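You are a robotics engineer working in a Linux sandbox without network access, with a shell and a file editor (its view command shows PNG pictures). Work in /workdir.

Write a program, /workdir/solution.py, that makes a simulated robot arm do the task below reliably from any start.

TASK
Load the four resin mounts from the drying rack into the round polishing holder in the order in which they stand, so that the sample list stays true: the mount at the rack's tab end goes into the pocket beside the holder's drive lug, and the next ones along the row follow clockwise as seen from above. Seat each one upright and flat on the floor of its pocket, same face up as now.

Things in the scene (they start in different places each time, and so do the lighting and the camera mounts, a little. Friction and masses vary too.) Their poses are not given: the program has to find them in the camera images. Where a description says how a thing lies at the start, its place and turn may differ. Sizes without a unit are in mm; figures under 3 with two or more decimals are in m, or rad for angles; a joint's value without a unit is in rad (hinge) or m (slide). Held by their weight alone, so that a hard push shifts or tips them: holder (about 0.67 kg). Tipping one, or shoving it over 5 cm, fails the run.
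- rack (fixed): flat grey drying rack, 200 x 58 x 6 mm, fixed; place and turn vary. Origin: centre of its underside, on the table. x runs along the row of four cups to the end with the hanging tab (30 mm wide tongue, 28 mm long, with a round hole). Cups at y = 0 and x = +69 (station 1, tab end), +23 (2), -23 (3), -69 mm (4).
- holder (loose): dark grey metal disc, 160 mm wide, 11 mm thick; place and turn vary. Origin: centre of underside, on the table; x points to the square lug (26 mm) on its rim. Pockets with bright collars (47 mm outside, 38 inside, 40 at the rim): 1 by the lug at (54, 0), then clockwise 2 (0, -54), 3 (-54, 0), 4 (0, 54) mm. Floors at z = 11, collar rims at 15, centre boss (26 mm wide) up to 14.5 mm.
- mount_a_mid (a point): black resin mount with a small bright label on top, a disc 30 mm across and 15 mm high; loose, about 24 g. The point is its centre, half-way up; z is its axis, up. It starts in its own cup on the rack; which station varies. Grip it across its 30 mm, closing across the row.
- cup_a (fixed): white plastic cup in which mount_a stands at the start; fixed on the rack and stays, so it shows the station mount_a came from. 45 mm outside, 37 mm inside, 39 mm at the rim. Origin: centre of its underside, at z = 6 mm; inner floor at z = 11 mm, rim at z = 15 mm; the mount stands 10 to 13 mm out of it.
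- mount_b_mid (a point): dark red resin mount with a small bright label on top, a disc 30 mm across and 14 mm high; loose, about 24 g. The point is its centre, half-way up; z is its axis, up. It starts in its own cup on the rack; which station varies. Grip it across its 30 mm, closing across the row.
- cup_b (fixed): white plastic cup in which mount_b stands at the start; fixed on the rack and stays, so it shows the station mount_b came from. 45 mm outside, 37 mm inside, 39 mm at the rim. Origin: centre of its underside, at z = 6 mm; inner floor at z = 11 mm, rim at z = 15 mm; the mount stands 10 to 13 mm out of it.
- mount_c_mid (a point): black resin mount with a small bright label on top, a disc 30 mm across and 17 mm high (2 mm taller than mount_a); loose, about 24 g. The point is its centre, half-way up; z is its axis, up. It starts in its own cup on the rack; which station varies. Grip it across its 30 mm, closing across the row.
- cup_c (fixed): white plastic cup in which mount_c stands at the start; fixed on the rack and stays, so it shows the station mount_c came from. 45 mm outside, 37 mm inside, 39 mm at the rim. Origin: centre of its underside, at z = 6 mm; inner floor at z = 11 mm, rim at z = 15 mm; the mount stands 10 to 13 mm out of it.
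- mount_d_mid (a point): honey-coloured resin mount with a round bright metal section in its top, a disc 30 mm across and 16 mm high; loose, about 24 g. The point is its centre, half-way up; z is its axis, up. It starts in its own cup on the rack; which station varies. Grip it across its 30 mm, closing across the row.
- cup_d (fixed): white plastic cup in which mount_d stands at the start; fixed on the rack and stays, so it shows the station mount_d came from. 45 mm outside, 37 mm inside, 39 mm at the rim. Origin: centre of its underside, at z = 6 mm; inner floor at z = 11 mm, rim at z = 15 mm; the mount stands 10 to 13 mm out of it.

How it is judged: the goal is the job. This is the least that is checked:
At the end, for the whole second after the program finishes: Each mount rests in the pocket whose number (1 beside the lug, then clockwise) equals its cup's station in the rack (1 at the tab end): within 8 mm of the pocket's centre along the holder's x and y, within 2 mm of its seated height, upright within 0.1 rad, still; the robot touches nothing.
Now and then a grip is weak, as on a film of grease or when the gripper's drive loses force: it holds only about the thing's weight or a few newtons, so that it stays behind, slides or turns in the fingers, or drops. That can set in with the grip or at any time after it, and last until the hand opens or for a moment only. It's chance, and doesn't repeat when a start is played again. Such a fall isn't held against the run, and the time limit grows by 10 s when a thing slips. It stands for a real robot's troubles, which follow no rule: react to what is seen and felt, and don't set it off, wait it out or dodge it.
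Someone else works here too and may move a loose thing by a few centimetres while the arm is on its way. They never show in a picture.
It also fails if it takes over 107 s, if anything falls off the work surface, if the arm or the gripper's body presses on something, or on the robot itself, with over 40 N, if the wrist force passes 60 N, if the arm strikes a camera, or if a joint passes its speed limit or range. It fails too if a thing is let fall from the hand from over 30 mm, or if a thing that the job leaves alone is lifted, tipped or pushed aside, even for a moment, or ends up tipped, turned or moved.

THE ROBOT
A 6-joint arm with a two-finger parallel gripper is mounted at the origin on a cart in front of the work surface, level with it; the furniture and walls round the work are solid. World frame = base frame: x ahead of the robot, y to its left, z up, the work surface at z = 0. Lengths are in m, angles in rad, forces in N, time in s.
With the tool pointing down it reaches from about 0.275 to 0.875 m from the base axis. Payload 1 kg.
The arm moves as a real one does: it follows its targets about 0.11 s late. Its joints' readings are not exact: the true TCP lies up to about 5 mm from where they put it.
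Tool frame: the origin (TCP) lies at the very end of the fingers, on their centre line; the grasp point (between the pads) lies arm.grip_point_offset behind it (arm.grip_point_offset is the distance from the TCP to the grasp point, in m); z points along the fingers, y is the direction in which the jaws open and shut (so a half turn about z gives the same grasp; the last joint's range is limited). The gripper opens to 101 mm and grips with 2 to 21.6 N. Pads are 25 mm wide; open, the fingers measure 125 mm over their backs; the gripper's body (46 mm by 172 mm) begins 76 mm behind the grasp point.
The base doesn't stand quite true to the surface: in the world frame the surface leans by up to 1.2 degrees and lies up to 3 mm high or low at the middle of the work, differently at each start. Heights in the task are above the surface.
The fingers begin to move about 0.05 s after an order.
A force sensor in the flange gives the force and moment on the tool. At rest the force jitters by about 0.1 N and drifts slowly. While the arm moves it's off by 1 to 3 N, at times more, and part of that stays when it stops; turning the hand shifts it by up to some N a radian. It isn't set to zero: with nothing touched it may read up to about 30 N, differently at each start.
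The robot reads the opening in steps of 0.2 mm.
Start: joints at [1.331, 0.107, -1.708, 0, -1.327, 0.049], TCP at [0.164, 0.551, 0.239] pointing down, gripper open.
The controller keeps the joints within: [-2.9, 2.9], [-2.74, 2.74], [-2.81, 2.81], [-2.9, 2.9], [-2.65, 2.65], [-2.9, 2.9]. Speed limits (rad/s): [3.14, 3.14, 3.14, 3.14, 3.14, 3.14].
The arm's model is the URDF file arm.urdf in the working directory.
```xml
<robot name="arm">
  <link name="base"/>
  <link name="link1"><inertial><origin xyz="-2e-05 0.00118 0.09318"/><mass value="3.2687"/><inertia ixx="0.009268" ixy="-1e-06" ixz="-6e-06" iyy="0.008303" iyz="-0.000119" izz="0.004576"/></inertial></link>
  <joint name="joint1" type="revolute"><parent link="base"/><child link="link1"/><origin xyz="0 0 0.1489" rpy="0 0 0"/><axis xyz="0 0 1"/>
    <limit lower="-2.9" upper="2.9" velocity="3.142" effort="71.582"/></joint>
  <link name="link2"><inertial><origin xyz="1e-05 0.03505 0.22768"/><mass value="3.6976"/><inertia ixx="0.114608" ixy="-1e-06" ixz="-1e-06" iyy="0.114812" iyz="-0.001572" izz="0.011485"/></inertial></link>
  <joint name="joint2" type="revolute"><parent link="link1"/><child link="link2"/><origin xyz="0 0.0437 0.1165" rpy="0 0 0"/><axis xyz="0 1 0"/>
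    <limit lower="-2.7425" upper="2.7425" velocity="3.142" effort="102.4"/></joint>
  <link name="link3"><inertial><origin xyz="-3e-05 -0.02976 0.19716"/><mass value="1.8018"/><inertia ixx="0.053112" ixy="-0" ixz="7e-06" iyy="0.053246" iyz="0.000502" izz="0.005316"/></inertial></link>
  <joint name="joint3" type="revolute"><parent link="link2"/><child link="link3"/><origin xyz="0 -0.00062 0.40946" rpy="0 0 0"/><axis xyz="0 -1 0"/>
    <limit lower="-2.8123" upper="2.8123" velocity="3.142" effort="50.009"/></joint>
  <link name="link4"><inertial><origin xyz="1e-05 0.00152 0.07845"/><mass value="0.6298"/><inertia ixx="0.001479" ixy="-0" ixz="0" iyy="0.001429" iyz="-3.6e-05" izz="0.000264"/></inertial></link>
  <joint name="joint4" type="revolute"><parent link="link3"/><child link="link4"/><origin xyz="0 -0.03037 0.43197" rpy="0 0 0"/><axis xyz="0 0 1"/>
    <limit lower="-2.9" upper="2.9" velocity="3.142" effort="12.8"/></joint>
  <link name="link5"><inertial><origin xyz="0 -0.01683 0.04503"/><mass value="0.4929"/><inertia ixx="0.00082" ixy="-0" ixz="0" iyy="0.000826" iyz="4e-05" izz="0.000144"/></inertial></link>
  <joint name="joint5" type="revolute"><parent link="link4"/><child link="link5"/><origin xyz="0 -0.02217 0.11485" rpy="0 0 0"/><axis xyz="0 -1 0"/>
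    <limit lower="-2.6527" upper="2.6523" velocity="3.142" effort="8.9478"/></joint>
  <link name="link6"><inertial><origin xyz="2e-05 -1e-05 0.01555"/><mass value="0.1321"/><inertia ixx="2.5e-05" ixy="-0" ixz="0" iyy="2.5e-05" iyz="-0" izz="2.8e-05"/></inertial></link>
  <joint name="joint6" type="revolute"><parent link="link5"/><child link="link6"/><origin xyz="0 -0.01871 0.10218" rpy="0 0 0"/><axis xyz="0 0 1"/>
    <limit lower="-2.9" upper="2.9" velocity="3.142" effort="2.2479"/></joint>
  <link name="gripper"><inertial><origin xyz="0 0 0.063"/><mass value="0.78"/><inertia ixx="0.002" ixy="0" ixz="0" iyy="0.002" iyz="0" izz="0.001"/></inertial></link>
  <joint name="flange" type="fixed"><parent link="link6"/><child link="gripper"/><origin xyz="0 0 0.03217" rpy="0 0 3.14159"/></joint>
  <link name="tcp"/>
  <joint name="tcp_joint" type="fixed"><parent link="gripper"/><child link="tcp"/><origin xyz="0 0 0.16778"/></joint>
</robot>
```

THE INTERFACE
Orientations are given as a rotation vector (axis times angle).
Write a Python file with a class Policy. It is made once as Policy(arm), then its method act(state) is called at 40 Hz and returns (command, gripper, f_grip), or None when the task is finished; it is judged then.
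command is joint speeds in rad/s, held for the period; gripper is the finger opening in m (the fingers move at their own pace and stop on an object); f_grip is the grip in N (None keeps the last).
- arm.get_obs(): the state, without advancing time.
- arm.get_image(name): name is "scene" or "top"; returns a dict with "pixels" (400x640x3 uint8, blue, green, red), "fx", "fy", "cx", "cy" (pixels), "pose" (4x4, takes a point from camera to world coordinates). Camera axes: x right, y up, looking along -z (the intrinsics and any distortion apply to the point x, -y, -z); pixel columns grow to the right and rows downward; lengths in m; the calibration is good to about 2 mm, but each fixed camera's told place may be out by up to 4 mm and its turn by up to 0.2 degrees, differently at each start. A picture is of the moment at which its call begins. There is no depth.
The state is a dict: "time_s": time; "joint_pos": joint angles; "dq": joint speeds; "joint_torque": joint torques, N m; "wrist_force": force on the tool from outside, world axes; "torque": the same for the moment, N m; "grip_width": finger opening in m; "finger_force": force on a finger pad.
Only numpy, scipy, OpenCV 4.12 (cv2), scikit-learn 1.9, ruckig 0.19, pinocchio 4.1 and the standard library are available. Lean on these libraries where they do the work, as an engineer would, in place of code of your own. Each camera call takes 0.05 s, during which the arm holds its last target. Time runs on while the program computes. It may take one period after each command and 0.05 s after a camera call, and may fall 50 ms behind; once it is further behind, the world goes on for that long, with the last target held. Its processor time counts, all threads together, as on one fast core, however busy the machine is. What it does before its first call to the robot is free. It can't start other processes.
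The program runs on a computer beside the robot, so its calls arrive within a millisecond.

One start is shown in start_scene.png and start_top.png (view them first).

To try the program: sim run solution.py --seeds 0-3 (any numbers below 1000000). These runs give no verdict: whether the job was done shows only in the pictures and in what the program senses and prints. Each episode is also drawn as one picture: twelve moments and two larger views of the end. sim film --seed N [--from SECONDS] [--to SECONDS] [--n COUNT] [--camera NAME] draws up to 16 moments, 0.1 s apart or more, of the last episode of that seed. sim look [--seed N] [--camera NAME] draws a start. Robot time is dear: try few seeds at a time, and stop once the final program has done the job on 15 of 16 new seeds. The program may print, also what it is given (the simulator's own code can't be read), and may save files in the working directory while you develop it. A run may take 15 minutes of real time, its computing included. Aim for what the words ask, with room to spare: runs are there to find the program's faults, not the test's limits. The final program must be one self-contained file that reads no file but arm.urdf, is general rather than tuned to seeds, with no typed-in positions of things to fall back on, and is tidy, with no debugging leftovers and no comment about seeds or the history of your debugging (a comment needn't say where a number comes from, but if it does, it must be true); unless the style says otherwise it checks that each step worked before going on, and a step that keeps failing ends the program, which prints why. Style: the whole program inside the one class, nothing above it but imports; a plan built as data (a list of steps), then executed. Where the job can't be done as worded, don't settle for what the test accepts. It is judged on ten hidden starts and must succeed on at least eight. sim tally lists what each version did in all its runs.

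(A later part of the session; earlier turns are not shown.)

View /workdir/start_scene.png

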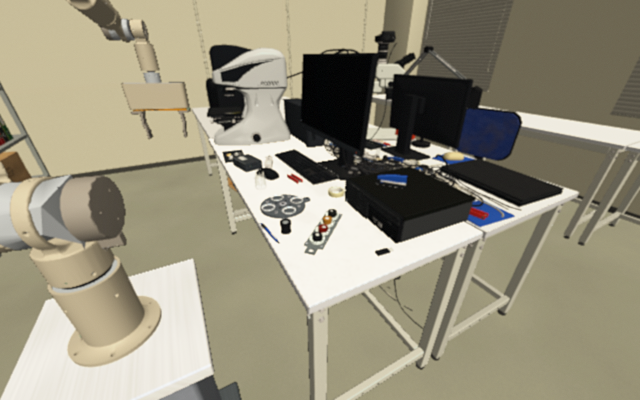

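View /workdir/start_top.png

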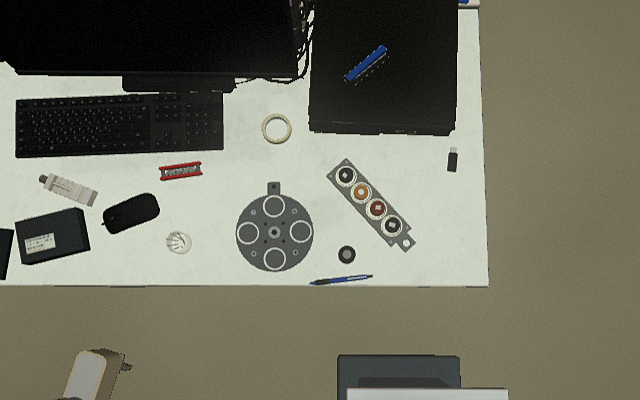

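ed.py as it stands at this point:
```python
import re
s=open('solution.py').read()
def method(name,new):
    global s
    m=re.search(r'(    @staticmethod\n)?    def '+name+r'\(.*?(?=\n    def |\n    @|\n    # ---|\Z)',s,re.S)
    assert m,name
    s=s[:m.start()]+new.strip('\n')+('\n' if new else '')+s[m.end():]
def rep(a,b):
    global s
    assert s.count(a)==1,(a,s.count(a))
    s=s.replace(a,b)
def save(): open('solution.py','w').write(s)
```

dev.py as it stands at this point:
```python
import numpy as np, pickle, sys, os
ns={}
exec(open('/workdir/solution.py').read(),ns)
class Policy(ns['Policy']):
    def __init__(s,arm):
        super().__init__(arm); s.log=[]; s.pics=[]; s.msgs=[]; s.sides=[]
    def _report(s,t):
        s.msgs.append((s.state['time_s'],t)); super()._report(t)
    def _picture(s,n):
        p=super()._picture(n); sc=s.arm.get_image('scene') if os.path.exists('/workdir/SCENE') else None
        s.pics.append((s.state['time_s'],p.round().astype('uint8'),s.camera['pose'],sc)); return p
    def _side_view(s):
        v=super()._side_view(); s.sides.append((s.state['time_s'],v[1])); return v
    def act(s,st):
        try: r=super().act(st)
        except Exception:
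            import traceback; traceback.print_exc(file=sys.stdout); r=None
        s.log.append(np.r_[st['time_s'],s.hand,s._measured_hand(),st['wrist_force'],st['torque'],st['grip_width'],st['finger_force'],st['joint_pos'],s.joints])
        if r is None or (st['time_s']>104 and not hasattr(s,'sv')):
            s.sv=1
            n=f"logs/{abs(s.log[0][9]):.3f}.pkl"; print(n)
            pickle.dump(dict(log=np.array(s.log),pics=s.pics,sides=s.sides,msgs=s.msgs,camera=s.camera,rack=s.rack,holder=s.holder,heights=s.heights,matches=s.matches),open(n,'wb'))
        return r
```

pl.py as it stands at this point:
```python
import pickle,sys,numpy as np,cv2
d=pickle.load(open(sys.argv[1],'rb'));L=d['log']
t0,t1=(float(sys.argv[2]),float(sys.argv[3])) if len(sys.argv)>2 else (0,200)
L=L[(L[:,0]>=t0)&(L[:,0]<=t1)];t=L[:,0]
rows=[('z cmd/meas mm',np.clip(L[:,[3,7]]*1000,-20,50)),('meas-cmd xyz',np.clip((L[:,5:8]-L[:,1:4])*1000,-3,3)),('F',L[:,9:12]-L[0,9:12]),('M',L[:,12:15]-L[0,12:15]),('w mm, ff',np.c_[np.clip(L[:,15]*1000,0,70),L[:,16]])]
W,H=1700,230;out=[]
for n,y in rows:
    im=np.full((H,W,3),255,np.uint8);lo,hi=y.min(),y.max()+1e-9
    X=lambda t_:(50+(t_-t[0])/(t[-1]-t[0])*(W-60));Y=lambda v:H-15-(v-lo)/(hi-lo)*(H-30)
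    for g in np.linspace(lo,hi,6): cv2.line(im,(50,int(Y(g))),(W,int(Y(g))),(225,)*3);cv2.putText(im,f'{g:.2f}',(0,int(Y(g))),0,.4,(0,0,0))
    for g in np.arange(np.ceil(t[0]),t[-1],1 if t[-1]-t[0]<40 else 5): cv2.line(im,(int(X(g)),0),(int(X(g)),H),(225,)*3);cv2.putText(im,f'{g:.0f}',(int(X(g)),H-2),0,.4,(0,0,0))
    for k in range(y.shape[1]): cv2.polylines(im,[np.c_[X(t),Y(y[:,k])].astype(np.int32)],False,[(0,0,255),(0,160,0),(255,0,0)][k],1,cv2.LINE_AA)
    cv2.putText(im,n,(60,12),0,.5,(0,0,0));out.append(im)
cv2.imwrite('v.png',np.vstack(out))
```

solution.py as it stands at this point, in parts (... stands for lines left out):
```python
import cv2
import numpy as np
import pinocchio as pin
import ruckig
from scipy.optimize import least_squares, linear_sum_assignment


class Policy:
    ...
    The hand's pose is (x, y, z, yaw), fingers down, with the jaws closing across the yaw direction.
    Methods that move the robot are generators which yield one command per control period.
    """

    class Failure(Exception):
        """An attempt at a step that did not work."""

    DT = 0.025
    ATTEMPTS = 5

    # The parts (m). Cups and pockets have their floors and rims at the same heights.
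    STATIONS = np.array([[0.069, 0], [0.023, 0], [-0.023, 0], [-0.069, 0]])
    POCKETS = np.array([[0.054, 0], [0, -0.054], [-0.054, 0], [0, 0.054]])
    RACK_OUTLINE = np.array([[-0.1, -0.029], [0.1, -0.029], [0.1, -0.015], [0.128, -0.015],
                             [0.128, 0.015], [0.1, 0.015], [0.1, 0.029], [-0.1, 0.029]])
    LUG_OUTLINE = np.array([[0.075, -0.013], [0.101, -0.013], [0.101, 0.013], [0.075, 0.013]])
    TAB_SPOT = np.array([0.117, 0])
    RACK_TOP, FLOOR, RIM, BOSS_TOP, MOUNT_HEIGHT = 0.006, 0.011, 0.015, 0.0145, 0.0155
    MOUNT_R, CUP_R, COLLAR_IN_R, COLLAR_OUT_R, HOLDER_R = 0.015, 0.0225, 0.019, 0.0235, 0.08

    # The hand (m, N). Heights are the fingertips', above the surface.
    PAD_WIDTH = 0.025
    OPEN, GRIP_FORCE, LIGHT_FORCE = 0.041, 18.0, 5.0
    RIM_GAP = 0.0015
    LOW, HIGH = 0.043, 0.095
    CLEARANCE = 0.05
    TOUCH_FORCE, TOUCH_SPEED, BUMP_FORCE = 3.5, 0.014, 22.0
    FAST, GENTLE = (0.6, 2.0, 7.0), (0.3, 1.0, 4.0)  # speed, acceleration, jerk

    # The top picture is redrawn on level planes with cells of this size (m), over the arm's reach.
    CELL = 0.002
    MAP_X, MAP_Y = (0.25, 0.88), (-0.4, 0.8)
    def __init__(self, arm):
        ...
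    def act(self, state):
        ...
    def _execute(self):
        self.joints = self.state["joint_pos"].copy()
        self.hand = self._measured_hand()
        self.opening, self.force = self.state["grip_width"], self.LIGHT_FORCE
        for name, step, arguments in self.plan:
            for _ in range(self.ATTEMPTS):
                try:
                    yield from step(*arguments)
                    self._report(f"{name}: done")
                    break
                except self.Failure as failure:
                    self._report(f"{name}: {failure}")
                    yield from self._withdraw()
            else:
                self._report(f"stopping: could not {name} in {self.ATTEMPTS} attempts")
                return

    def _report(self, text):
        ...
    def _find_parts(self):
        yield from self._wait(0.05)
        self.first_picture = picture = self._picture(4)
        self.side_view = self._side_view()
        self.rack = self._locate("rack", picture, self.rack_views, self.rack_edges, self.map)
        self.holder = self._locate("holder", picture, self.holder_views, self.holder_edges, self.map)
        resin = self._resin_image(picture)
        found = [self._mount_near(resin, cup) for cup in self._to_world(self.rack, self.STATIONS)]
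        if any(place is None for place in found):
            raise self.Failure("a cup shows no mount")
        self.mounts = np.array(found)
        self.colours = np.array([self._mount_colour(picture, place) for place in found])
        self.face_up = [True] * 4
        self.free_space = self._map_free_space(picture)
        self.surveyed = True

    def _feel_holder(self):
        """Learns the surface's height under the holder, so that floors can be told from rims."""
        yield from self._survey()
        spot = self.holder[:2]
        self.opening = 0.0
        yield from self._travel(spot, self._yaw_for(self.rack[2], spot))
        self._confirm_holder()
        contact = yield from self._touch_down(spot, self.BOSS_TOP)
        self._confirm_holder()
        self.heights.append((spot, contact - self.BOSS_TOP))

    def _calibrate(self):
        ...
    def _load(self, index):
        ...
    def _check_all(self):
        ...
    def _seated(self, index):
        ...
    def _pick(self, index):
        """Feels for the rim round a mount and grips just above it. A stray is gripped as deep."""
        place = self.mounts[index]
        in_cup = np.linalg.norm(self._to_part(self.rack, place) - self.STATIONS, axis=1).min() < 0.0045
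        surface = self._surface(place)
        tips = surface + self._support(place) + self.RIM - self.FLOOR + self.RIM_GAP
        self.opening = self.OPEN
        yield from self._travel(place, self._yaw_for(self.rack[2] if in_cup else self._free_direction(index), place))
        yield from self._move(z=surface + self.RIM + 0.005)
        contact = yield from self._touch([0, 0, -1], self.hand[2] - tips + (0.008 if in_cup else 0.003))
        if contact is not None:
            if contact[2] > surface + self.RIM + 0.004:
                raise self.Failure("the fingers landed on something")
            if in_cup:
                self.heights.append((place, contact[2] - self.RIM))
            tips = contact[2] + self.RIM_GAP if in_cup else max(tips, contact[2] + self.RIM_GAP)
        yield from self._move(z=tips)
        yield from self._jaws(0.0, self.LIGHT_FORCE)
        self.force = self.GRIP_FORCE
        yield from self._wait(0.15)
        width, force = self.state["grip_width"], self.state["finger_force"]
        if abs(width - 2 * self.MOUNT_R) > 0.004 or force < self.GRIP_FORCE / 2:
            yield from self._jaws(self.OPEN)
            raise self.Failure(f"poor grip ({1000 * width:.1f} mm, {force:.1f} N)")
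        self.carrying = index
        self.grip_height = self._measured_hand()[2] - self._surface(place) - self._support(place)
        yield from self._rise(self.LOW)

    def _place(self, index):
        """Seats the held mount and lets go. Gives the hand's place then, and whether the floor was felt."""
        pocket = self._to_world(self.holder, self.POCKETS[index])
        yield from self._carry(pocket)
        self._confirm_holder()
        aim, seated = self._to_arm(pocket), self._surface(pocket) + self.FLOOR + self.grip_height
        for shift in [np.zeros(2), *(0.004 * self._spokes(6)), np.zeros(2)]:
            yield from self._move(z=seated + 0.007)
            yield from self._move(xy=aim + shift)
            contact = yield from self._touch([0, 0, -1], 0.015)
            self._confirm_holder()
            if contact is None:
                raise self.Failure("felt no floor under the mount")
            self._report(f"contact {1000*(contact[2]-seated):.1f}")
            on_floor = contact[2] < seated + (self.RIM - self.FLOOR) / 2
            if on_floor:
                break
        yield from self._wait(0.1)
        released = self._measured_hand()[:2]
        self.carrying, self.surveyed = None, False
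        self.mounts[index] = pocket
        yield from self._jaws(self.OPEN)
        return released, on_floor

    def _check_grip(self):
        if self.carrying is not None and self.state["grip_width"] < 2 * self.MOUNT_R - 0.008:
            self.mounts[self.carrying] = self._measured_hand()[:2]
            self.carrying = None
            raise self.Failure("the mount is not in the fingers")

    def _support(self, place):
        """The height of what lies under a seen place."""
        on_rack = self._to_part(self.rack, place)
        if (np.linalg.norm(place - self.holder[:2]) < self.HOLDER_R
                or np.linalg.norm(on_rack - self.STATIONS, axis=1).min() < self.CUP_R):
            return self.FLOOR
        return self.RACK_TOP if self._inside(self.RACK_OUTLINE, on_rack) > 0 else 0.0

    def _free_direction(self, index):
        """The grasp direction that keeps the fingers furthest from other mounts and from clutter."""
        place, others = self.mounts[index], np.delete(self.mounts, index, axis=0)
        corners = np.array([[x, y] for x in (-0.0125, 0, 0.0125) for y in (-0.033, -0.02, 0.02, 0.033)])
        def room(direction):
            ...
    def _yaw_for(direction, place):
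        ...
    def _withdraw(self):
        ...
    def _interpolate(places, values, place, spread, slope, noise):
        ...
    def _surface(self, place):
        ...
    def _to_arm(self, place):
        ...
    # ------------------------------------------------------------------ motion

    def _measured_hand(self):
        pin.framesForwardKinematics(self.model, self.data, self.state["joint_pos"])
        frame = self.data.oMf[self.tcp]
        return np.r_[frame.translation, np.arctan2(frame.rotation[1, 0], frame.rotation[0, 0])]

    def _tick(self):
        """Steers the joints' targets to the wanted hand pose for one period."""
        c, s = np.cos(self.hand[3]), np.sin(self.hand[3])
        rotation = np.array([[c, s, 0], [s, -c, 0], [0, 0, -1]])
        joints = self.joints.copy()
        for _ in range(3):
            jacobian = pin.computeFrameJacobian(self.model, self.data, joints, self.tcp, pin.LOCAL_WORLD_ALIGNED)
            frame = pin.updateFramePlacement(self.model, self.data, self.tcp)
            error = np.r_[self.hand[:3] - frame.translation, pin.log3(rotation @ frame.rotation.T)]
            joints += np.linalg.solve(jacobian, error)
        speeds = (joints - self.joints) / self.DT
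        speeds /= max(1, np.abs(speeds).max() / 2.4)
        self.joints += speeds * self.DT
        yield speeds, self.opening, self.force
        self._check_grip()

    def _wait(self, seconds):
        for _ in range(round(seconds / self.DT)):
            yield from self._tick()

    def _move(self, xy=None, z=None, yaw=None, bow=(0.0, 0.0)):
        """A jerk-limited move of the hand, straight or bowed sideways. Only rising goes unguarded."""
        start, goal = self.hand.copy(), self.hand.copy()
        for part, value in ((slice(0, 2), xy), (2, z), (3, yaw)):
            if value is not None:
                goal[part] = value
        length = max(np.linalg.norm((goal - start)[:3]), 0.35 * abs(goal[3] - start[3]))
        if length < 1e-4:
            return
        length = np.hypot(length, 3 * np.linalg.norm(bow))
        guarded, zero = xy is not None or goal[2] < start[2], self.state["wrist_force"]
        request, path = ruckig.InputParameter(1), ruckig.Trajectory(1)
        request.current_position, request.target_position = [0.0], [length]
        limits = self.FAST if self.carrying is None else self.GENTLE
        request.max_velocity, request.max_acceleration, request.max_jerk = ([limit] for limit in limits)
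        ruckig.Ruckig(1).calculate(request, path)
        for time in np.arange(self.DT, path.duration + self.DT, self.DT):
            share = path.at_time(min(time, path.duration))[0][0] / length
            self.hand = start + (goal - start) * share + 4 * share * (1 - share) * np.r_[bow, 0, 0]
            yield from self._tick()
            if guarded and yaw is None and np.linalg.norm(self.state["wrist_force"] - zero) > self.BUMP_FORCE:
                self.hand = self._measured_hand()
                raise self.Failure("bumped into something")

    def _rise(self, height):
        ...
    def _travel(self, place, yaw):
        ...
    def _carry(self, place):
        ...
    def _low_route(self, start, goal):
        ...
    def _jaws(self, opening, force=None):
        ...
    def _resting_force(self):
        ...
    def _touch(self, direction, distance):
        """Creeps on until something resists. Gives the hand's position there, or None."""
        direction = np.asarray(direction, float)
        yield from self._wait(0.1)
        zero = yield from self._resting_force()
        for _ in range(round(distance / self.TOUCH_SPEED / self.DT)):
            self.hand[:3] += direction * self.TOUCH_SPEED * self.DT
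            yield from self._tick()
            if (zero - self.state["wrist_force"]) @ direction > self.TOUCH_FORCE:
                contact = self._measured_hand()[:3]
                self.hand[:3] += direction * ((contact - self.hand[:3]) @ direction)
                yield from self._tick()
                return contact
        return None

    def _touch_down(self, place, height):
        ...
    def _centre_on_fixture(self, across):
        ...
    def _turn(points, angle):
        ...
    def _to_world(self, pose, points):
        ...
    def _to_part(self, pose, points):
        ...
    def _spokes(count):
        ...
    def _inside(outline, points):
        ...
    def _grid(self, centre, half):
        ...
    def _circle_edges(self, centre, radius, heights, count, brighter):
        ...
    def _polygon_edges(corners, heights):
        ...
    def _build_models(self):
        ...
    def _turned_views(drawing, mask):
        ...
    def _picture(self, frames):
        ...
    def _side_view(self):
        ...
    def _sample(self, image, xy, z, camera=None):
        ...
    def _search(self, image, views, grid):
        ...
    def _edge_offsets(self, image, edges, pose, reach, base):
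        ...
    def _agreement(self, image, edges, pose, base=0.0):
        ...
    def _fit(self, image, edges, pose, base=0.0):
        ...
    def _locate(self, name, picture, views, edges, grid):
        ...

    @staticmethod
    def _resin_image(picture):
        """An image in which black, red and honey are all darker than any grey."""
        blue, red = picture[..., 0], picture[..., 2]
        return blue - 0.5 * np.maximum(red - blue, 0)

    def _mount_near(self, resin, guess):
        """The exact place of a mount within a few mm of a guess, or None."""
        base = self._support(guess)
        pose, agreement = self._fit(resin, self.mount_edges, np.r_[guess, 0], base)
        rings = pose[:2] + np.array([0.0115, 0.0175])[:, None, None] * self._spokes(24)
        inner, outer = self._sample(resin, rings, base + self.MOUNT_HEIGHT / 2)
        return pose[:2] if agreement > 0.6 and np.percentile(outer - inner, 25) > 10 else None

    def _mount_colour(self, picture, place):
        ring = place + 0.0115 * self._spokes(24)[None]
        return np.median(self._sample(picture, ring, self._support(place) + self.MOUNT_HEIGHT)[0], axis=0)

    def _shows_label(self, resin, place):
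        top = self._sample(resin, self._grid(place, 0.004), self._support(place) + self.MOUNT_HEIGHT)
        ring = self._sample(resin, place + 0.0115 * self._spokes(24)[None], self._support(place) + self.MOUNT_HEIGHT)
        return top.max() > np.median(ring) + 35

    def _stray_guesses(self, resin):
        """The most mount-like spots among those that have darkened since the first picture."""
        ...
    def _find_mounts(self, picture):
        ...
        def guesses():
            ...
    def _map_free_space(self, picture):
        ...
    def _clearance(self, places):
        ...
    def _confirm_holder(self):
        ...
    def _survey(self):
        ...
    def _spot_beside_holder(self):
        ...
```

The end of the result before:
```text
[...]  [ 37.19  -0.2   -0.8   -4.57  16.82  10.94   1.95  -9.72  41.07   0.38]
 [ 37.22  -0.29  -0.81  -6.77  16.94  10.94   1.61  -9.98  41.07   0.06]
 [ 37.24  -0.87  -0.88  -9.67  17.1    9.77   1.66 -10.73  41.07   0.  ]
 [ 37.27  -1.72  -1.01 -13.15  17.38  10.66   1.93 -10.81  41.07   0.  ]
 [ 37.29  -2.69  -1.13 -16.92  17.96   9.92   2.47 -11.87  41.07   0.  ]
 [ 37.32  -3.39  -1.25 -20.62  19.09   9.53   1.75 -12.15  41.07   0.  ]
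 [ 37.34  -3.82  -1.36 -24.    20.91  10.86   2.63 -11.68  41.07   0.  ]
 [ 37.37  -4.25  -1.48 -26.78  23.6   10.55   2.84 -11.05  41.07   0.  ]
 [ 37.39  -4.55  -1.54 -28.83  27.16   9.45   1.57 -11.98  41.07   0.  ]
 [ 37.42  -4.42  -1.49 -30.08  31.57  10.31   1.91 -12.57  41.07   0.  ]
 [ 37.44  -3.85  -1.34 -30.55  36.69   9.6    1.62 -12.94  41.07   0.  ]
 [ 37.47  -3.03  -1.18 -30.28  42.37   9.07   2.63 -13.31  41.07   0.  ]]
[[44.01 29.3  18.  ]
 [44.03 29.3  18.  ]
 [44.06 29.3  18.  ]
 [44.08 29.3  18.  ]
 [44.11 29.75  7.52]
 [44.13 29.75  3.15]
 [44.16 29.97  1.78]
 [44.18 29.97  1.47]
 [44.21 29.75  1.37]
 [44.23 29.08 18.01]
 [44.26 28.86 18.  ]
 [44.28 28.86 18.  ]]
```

```bash
cd /workdir; cat > e2.py <<'E'
import ed
from ed import method,rep
rep("import cv2\n","from collections import deque\n\nimport cv2\n")
rep("RIM_GAP = 0.0015","RIM_GAP = 0.0022")
rep("    DT = 0.025\n","    DT = 0.025\n    LAG_PERIODS = 5\n")
rep("""        self.hand = self._measured_hand()
        self.opening, self.force = self.state""","""        self.sent = deque(maxlen=self.LAG_PERIODS)
        self.hand = self._measured_hand()
        self.opening, self.force = self.state""")
rep('''    def _tick(self):
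        """Steers the joints' targets to the wanted hand pose for one period."""
''','''    def _tick(self, trim=0.0):
        """Steers the joints' targets to the wanted hand pose for one period.

        While the arm is slow and free, a trim rate (1/s) takes out the joints' lasting following error.
        """
        if trim:
            self.joints += trim * self.DT * (self.state["joint_pos"] - self.joints + self.DT * sum(self.sent))
''')
rep("        self.joints += speeds * self.DT\n","        self.joints += speeds * self.DT\n        self.sent.append(speeds)\n")
method('_wait','''
    def _wait(self, seconds, trim=0.0):
        for _ in range(round(seconds / self.DT)):
            yield from self._tick(trim)
''')
rep("""        yield from self._travel(spot, self._yaw_for(self.rack[2], spot))
""","""        yield from self._travel(spot, self._yaw_for(self.rack[2], spot))
        yield from self._wait(1.0, trim=3.0)
""")
rep("""        yield from self._wait(0.1)
        zero = yield""","""        yield from self._wait(0.15)
        zero = yield""")
rep("""            yield from self._tick()
            if (zero - self""","""            yield from self._tick(trim=2.0)
            if (zero - self""")
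rep("""        yield from self._wait(0.1)
        released =""","""        yield from self._move(z=contact[2] + 0.001)
        yield from self._wait(0.15)
        released =""")
rep("            if on_floor:\n                break","            if on_floor or self.slipped:\n                break")
rep("        self.carrying = index\n","        self.carrying, self.slipped = index, False\n")
method('_check_grip','''
    def _check_grip(self):
        """Notes when the held mount may have slid in the fingers, and fails when it is gone."""
        if self.carrying is None:
            return
        if self.state["finger_force"] < self.GRIP_FORCE / 2 and not self.slipped:
            self.slipped = True
            self._report("the grip has weakened")
        if self.state["grip_width"] < 2 * self.MOUNT_R - 0.008:
            self.mounts[self.carrying] = self._measured_hand()[:2]
            self.carrying = None
            raise self.Failure("the mount has slipped out of the fingers")
''')
method('_mount_near','''
    def _mount_near(self, resin, guess):
        """The exact place of a mount within a few mm of a guess, or None."""
        base = self._support(guess)
        if np.linalg.norm(guess - self.holder[:2]) < self.HOLDER_R:
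            # The collars' edges would outshine the mount's, so nothing may be brighter than the plate.
            bare = self._to_world(self.holder, self._turn(0.036 * self._spokes(4), np.pi / 4))
            resin = np.minimum(resin, np.median(self._sample(resin, bare[None], self.FLOOR)))
        pose, agreement = self._fit(resin, self.mount_edges, np.r_[guess, 0], base)
        rings = pose[:2] + np.array([0.0115, 0.0175])[:, None, None] * self._spokes(24)
        inner, outer = self._sample(resin, rings, base + self.MOUNT_HEIGHT / 2)
        self.dbg=(agreement,np.percentile(outer - inner, 25))
        return pose[:2] if agreement > 0.6 and np.percentile(outer - inner, 25) > 10 else None
''')
ed.save()
E
python3 e2.py
cat > tm.py <<'E'
import pickle,sys,cv2,numpy as np
np.set_printoptions(linewidth=200,suppress=True,precision=1)
from solution import Policy
d=pickle.load(open(sys.argv[1],'rb'));P=Policy(None);P.camera=d['camera'];P.rack=d['rack'];P.holder=d['holder']
for t,p,_,_ in d['pics']:
    p=p.astype(np.float32);r=P._resin_image(p);P.holder,a=P._fit(cv2.cvtColor(p,6),P.holder_edges,P.holder);s=f'{t:5.1f} {P.holder[:2]*1000} {a:.2f} '
    for c in P._to_world(P.holder,P.POCKETS):
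        m=P._mount_near(r,c);s+=f'| {None if m is None else (m-c)*1000} {P.dbg[0]:.2f} {P.dbg[1]:.0f}'
    print(s)
out=[]
for c in P._to_world(P.holder,P.POCKETS):
    m=P._mount_near(r,c);G=np.dstack(np.meshgrid(np.arange(-150,150),np.arange(-150,150)))*.0002+c
    v=P._sample(p,G,.0265).clip(0,255).astype('uint8')
    if m is not None: cv2.circle(v,tuple((150+(m-c)*5000).round().astype(int).tolist()),75,(0,255,0))
    out.append(v)
cv2.imwrite('v.png',np.hstack(out))
E
python3 tm.py logs/3.638.pkl
```

View /workdir/v.png

```text
  0.1 [532.5 114.4] 0.99 | None 0.09 -2| None 0.31 -5| None 0.44 -3| None 0.41 -3
 19.6 [532.4 114.4] 0.99 | [ 2.3 -0.1] 1.00 74| None 0.31 -5| None 0.53 -3| None 0.47 -2
 20.1 [532.4 114.4] 0.99 | [ 2.3 -0.1] 1.00 73| None 0.34 -5| None 0.47 -6| None 0.47 -3
 29.2 [532.3 114.6] 0.99 | [ 2.5 -0.2] 1.00 72| [ 0.9 -1.2] 1.00 62| None 0.41 -3| None 0.31 -2
 39.0 [532.2 114.6] 0.99 | [ 2.4 -0.2] 1.00 71| [ 0.9 -1.2] 1.00 64| [2.3 2.1] 0.94 116| None 0.31 -4
 39.4 [532.2 114.6] 0.99 | [ 2.4 -0.2] 1.00 71| [ 0.9 -1.2] 1.00 65| [2.4 2.1] 0.94 115| None 0.41 -3
 39.7 [532.2 114.6] 0.99 | [ 2.4 -0.2] 1.00 71| [ 0.9 -1.3] 1.00 63| [2.3 2.2] 1.00 117| None 0.25 -1
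 58.0 [532.4 115.3] 0.99 | [ 2.4 -0.4] 1.00 73| [ 0.8 -1.4] 1.00 56| [2.4 2.2] 0.94 118| [3.  0.9] 1.00 99
 58.4 [532.4 115.4] 0.99 | [ 2.3 -0.4] 1.00 77| [ 0.8 -1.3] 1.00 57| [2.4 2.2] 1.00 118| [3.  0.9] 1.00 99
```

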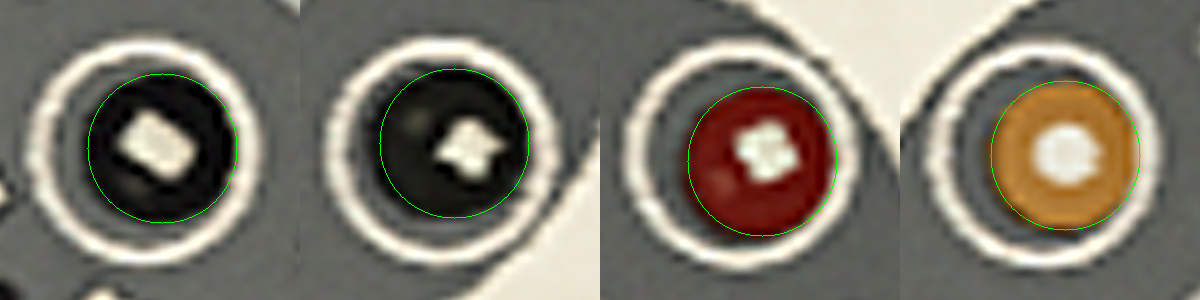

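```bash
cd /workdir; sed -i 's/LOW, HIGH = 0.043/LOW, HIGH = 0.046/' solution.py; sim run dev.py --seeds 1-4 | grep -v 'confirm \[0. 0.\]'
```

```text
seed 1: ran (63.16 s, 0.63 s of it while the program computed)
  peaks (forces smoothed over 0.04 s; joint_speed as a share of its limit): {'wrist_N': 10.8, 'joint_speed': 0.49}
  printed:
       0.1 s  find the parts: done
       5.4 s  feel the holder's height: done
      13.6 s  cup 0.0433
      14.3 s  camera-to-arm offset [ 2.8 -7.8] mm
      14.3 s  calibrate on the rack: done
      19.7 s  contact -0.5
      22.4 s  seen 2.1 mm off centre
      22.4 s  load mount 1: done
      29.6 s  contact -1.1
      32.2 s  seen 0.2 mm off centre
      32.2 s  load mount 2: done
      39.5 s  contact -0.7
      42.1 s  seen 0.4 mm off centre
      42.1 s  load mount 3: done
      49.8 s  contact 5.1
      51.1 s  contact 5.0
      52.4 s  contact 5.1
      53.7 s  contact 5.1
      54.9 s  contact 5.2
      56.2 s  contact 5.1
      57.4 s  contact 5.1
      58.7 s  contact 5.1
      61.4 s  seen 0.8 mm off centre
      61.4 s  load mount 4: done
      61.7 s  check the holder: done
    logs/0.782.pkl
seed 2: ran (60.82 s, 0.77 s of it while the program computed)
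  peaks (forces smoothed over 0.04 s; joint_speed as a share of its limit): {'wrist_N': 11.07, 'joint_speed': 0.47}; upsets: ['holder was moved 19 mm at 2.2 s']
  printed:
       0.1 s  find the parts: done
       3.7 s  confirm [ 0.016 -0.008] 6.1 18.0
       3.7 s  feel the holder's height: the holder has been moved
       9.8 s  feel the holder's height: done
      17.2 s  cup 0.0433
      17.9 s  camera-to-arm offset [-3.3 -4.6] mm
      17.9 s  calibrate on the rack: done
      23.8 s  contact -2.0
      26.5 s  seen 1.3 mm off centre
      26.5 s  load mount 1: done
      34.2 s  contact -3.5
      36.8 s  seen 1.7 mm off centre
      36.8 s  load mount 2: done
      39.7 s  load mount 3: the fingers landed on something
      44.4 s  load mount 3: the fingers landed on something
      49.2 s  load mount 3: the fingers landed on something
      54.0 s  load mount 3: the fingers landed on something
      58.8 s  load mount 3: the fingers landed on something
      59.5 s  stopping: could not load mount 3 in 5 attempts
    logs/0.277.pkl
seed 3: ran (66.76 s, 0.73 s of it while the program computed)
  peaks (forces smoothed over 0.04 s; joint_speed as a share of its limit): {'wrist_N': 7.09, 'joint_speed': 0.48}; upsets: ['holder was moved 25 mm at 1.6 s']
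  printed:
       0.1 s  find the parts: done
       3.2 s  confirm [-0.012  0.02 ] 6.4 18.9
       3.2 s  feel the holder's height: the holder has been moved
       9.2 s  feel the holder's height: done
      17.2 s  cup 0.0433
      17.8 s  camera-to-arm offset [-1.1 -0.8] mm
      17.8 s  calibrate on the rack: done
      22.8 s  contact -0.4
      25.5 s  seen 1.4 mm off centre
      25.5 s  load mount 1: done
      32.7 s  contact -0.7
      35.3 s  seen 2.8 mm off centre
      35.3 s  load mount 2: done
      43.0 s  contact -0.8
      45.7 s  seen 1.5 mm off centre
      45.7 s  load mount 3: done
      52.8 s  contact 4.2
      54.2 s  contact 4.3
      55.5 s  contact 4.3
      56.8 s  contact 4.2
      58.2 s  contact 4.1
      59.6 s  contact 4.2
      61.0 s  contact 4.2
      62.4 s  contact 4.2
      65.1 s  seen 1.2 mm off centre
      65.1 s  load mount 4: done
      65.3 s  check the holder: done
    logs/3.145.pkl
seed 4: ran (73.31 s, 0.63 s of it while the program computed)
  peaks (forces smoothed over 0.04 s; joint_speed as a share of its limit): {'wrist_N': 11.07, 'joint_speed': 0.47}
  printed:
       0.1 s  find the parts: done
       5.5 s  feel the holder's height: done
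      13.0 s  cup 0.0433
      13.6 s  camera-to-arm offset [ 3.1 -6.2] mm
      13.6 s  calibrate on the rack: done
      18.9 s  contact -1.0
      21.6 s  seen 0.8 mm off centre
      21.6 s  load mount 1: done
      28.8 s  contact -0.5
      31.4 s  seen 0.3 mm off centre
      31.4 s  load mount 2: done
      38.5 s  contact 2.7
      40.0 s  contact 2.7
      41.4 s  contact 2.7
      42.9 s  contact 2.7
      44.4 s  contact 2.7
      45.9 s  contact 2.7
      47.4 s  contact 2.7
      48.8 s  contact 2.7
      51.4 s  seen 1.4 mm off centre
      51.4 s  load mount 3: done
      58.8 s  contact 3.2
      60.2 s  contact 3.2
      61.6 s  contact 3.2
      63.1 s  contact 3.2
      64.6 s  contact 3.2
      66.0 s  contact 3.2
      67.5 s  contact 3.2
      69.0 s  contact 3.2
      71.7 s  seen 1.7 mm off centre
      71.7 s  load mount 4: done
      71.9 s  check the holder: done
    logs/8.159.pkl
seed 1 drawn, picture: /workdir/pics/film_9_1.png
seed 2 drawn, picture: /workdir/pics/film_9_2.png
seed 3 drawn, picture: /workdir/pics/film_9_3.png
seed 4 drawn, picture: /workdir/pics/film_9_4.png
4 run
```

```bash
cd /workdir; python3 pl.py logs/0.277.pkl 22 41; cp v.png v1.png; python3 pl.py logs/8.159.pkl 22 41; python3 -c "
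import pickle,numpy as np
np.set_printoptions(linewidth=200,suppress=True,precision=1)
for f in ('0.782','0.277','3.145','8.159'):
  d=pickle.load(open(f'logs/{f}.pkl','rb'));L=d['log']
  print(f,[(a*1000,round(float(b)*1000,1)) for a,b in d['heights']]);print([(b-a)*1000 for a,b in d['matches']])
"
```

View /workdir/v1.png

View /workdir/v.png

```text
0.782 [(array([489.7, 353.5]), 1.4), (array([416.6,  90.4]), 2.5), (array([540.9, 371. ]), 1.2), (array([507.2, 302.4]), 0.4), (array([438.7, 336.1]), -0.0)]
[array([ 2.7, -7.7]), array([ 4.1, -8. ]), array([ 3.1, -8.1]), array([ 3. , -8.2])]
0.277 [(array([570.6,  -2.3]), -2.4), (array([398. , 271.5]), 0.7), (array([553.3, -53.5]), 0.3), (array([519.4,  15. ]), 1.4)]
[array([-3.1, -4.4]), array([-4.6, -4.3]), array([-3.8, -3. ])]
3.145 [(array([478.3, 393.4]), -1.4), (array([590.5, 224.1]), -0.1), (array([496.1, 342.4]), -1.5), (array([427.3, 375.7]), -3.0), (array([460.5, 444.5]), -3.3)]
[array([-0.9, -0.8]), array([-0.3, -1.5]), array([1. , 0.1]), array([ 1.2, -0.6])]
8.159 [(array([513.5,  -6.5]), 4.6), (array([454.3, 113.9]), 4.9), (array([535.8, -55.7]), 3.4), (array([464.3, -28.8]), 3.5)]
[array([ 2.7, -6.1]), array([ 1.6, -5.6]), array([ 1.6, -5.6])]
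```

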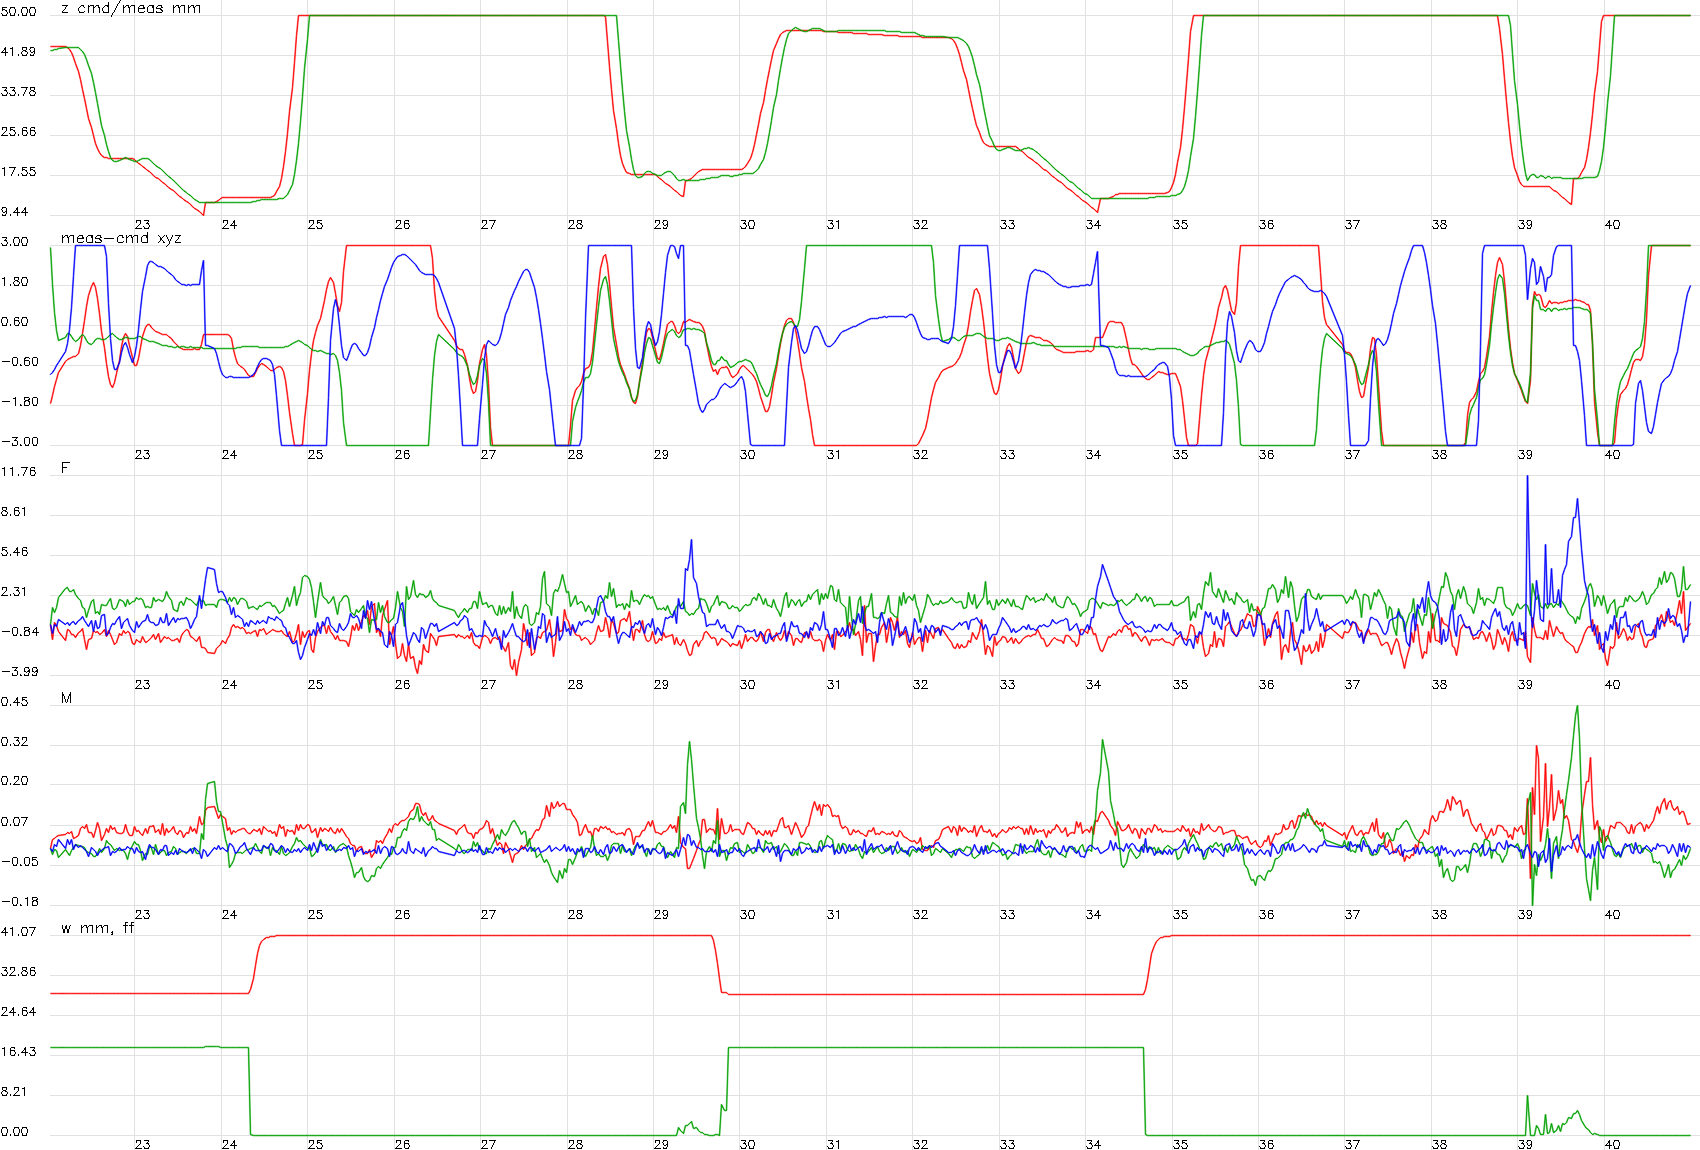

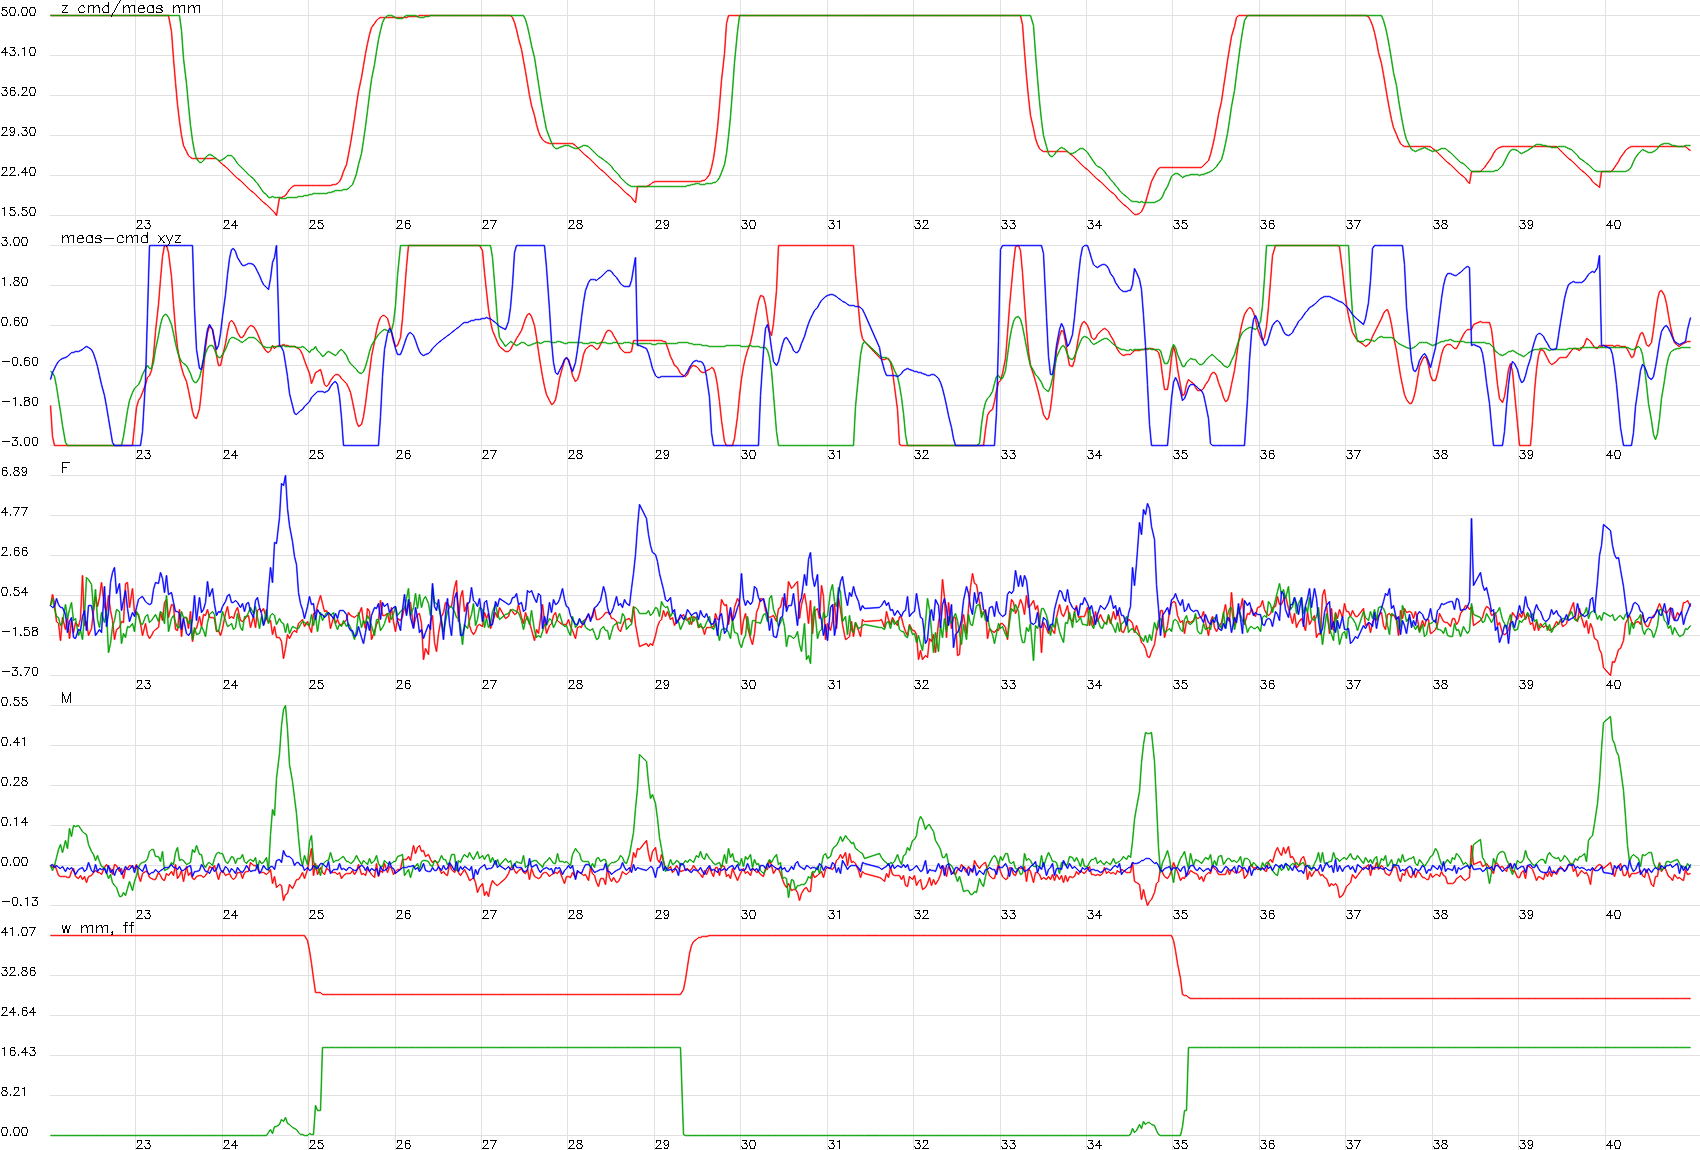

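```bash
cd /workdir; cat > e3.py <<'E'
import ed
from ed import method,rep
rep("""        place = self.mounts[index]
        in_cup""","""        place = self.mounts[index].copy()
        in_cup""")
rep("RIM_GAP = 0.0022","RIM_GAP = 0.003")
rep("contact[2] < seated + (self.RIM - self.FLOOR) / 2","contact[2] < seated + 0.4 * (self.RIM - self.FLOOR)")
ed.save()
E
python3 e3.py;  sim run dev.py --seeds 2-8 | grep -v 'confirm \[0. 0.\]\|: done\|cup 0.043'
```

```text
seed 2: ran (65.83 s, 0.7 s of it while the program computed)
  peaks (forces smoothed over 0.04 s; joint_speed as a share of its limit): {'wrist_N': 5.49, 'joint_speed': 0.48}; upsets: ['holder was moved 19 mm at 2.2 s']
  printed:
       3.6 s  confirm [ 0.016 -0.008] 6.1 18.0
       3.6 s  feel the holder's height: the holder has been moved
      17.8 s  camera-to-arm offset [-3.3 -4.6] mm
      23.8 s  contact -1.9
      26.4 s  seen 1.3 mm off centre
      34.1 s  contact -1.5
      36.7 s  seen 0.6 mm off centre
      44.3 s  contact -0.9
      47.0 s  seen 0.2 mm off centre
      51.0 s  load mount 4: poor grip (28.9 mm, 5.3 N)
      61.2 s  contact -1.4
      64.0 s  seen 0.9 mm off centre
    logs/0.277.pkl
seed 3: ran (57.23 s, 0.75 s of it while the program computed)
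  peaks (forces smoothed over 0.04 s; joint_speed as a share of its limit): {'wrist_N': 7.02, 'joint_speed': 0.48}; upsets: ['holder was moved 25 mm at 1.6 s']
  printed:
       3.2 s  confirm [-0.012  0.02 ] 6.4 18.9
       3.2 s  feel the holder's height: the holder has been moved
      17.8 s  camera-to-arm offset [-1.1 -0.8] mm
      22.8 s  contact -0.3
      25.5 s  seen 1.6 mm off centre
      29.2 s  the grip has weakened
      32.6 s  contact -1.1
      35.2 s  seen 2.1 mm off centre
      42.8 s  contact -0.9
      45.5 s  seen 1.3 mm off centre
      52.9 s  contact -1.1
      55.6 s  seen 0.9 mm off centre
    logs/3.145.pkl
seed 4: ran (52.88 s, 0.66 s of it while the program computed)
  peaks (forces smoothed over 0.04 s; joint_speed as a share of its limit): {'wrist_N': 11.04, 'joint_speed': 0.48}
  printed:
      13.7 s  camera-to-arm offset [ 3.1 -6.2] mm
      19.0 s  contact -0.9
      21.6 s  seen 0.4 mm off centre
      28.7 s  contact -0.7
      31.3 s  seen 0.4 mm off centre
      38.3 s  contact -0.7
      40.9 s  seen 0.7 mm off centre
      48.3 s  contact -0.6
      51.0 s  seen 0.7 mm off centre
    logs/8.159.pkl
seed 5: ran (53.45 s, 0.62 s of it while the program computed)
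  peaks (forces smoothed over 0.04 s; joint_speed as a share of its limit): {'wrist_N': 5.21, 'joint_speed': 0.49}
  printed:
      14.8 s  camera-to-arm offset [-0.5 -3. ] mm
      20.2 s  contact -0.4
      22.8 s  seen 1.2 mm off centre
      29.8 s  contact -0.2
      32.5 s  seen 0.3 mm off centre
      39.4 s  contact -1.1
      42.2 s  seen 2.6 mm off centre
      49.0 s  contact -1.2
      51.8 s  seen 0.9 mm off centre
    logs/1.207.pkl
seed 6: ran (52.15 s, 0.65 s of it while the program computed)
  peaks (forces smoothed over 0.04 s; joint_speed as a share of its limit): {'wrist_N': 5.68, 'joint_speed': 0.43}
  printed:
      14.2 s  camera-to-arm offset [-0.8 -3.3] mm
      19.3 s  contact -1.7
      22.0 s  seen 1.2 mm off centre
      29.0 s  contact -1.7
      31.6 s  seen 1.1 mm off centre
      38.2 s  contact -1.0
      40.8 s  seen 0.6 mm off centre
      47.7 s  contact -1.5
      50.3 s  seen 0.7 mm off centre
    logs/3.080.pkl
seed 7: ran (55.32 s, 0.69 s of it while the program computed)
  peaks (forces smoothed over 0.04 s; joint_speed as a share of its limit): {'wrist_N': 6.6, 'joint_speed': 0.59}
  printed:
      15.4 s  camera-to-arm offset [-0.1 -2. ] mm
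      21.1 s  contact -1.3
      23.8 s  seen 4.1 mm off centre
      30.9 s  contact -0.5
      33.6 s  seen 1.5 mm off centre
      41.9 s  contact -1.2
      44.6 s  seen 0.4 mm off centre
      51.1 s  contact -0.8
      53.7 s  seen 0.2 mm off centre
    logs/1.864.pkl
seed 8: ran (61.32 s, 0.82 s of it while the program computed)
  peaks (forces smoothed over 0.04 s; joint_speed as a share of its limit): {'wrist_N': 5.52, 'joint_speed': 0.47}; upsets: ['holder was moved 16 mm at 2.4 s']
  printed:
       3.9 s  confirm [0.008 0.012] 6.2 17.7
       3.9 s  feel the holder's height: the holder has been moved
      19.7 s  camera-to-arm offset [ 2.7 -1.5] mm
      25.9 s  contact -1.5
      28.5 s  seen 2.3 mm off centre
      36.5 s  contact -0.4
      39.2 s  seen 0.9 mm off centre
      46.9 s  contact -0.3
      49.5 s  seen 1.6 mm off centre
      56.9 s  contact -0.5
      59.5 s  seen 0.9 mm off centre
    logs/0.277.pkl
seed 2 drawn, picture: /workdir/pics/film_16_2.png
seed 3 drawn, picture: /workdir/pics/film_16_3.png
seed 4 drawn, picture: /workdir/pics/film_16_4.png
seed 5 drawn, picture: /workdir/pics/film_16_5.png
seed 6 drawn, picture: /workdir/pics/film_16_6.png
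seed 7 drawn, picture: /workdir/pics/film_16_7.png
seed 8 drawn, picture: /workdir/pics/film_16_8.png
7 run
```

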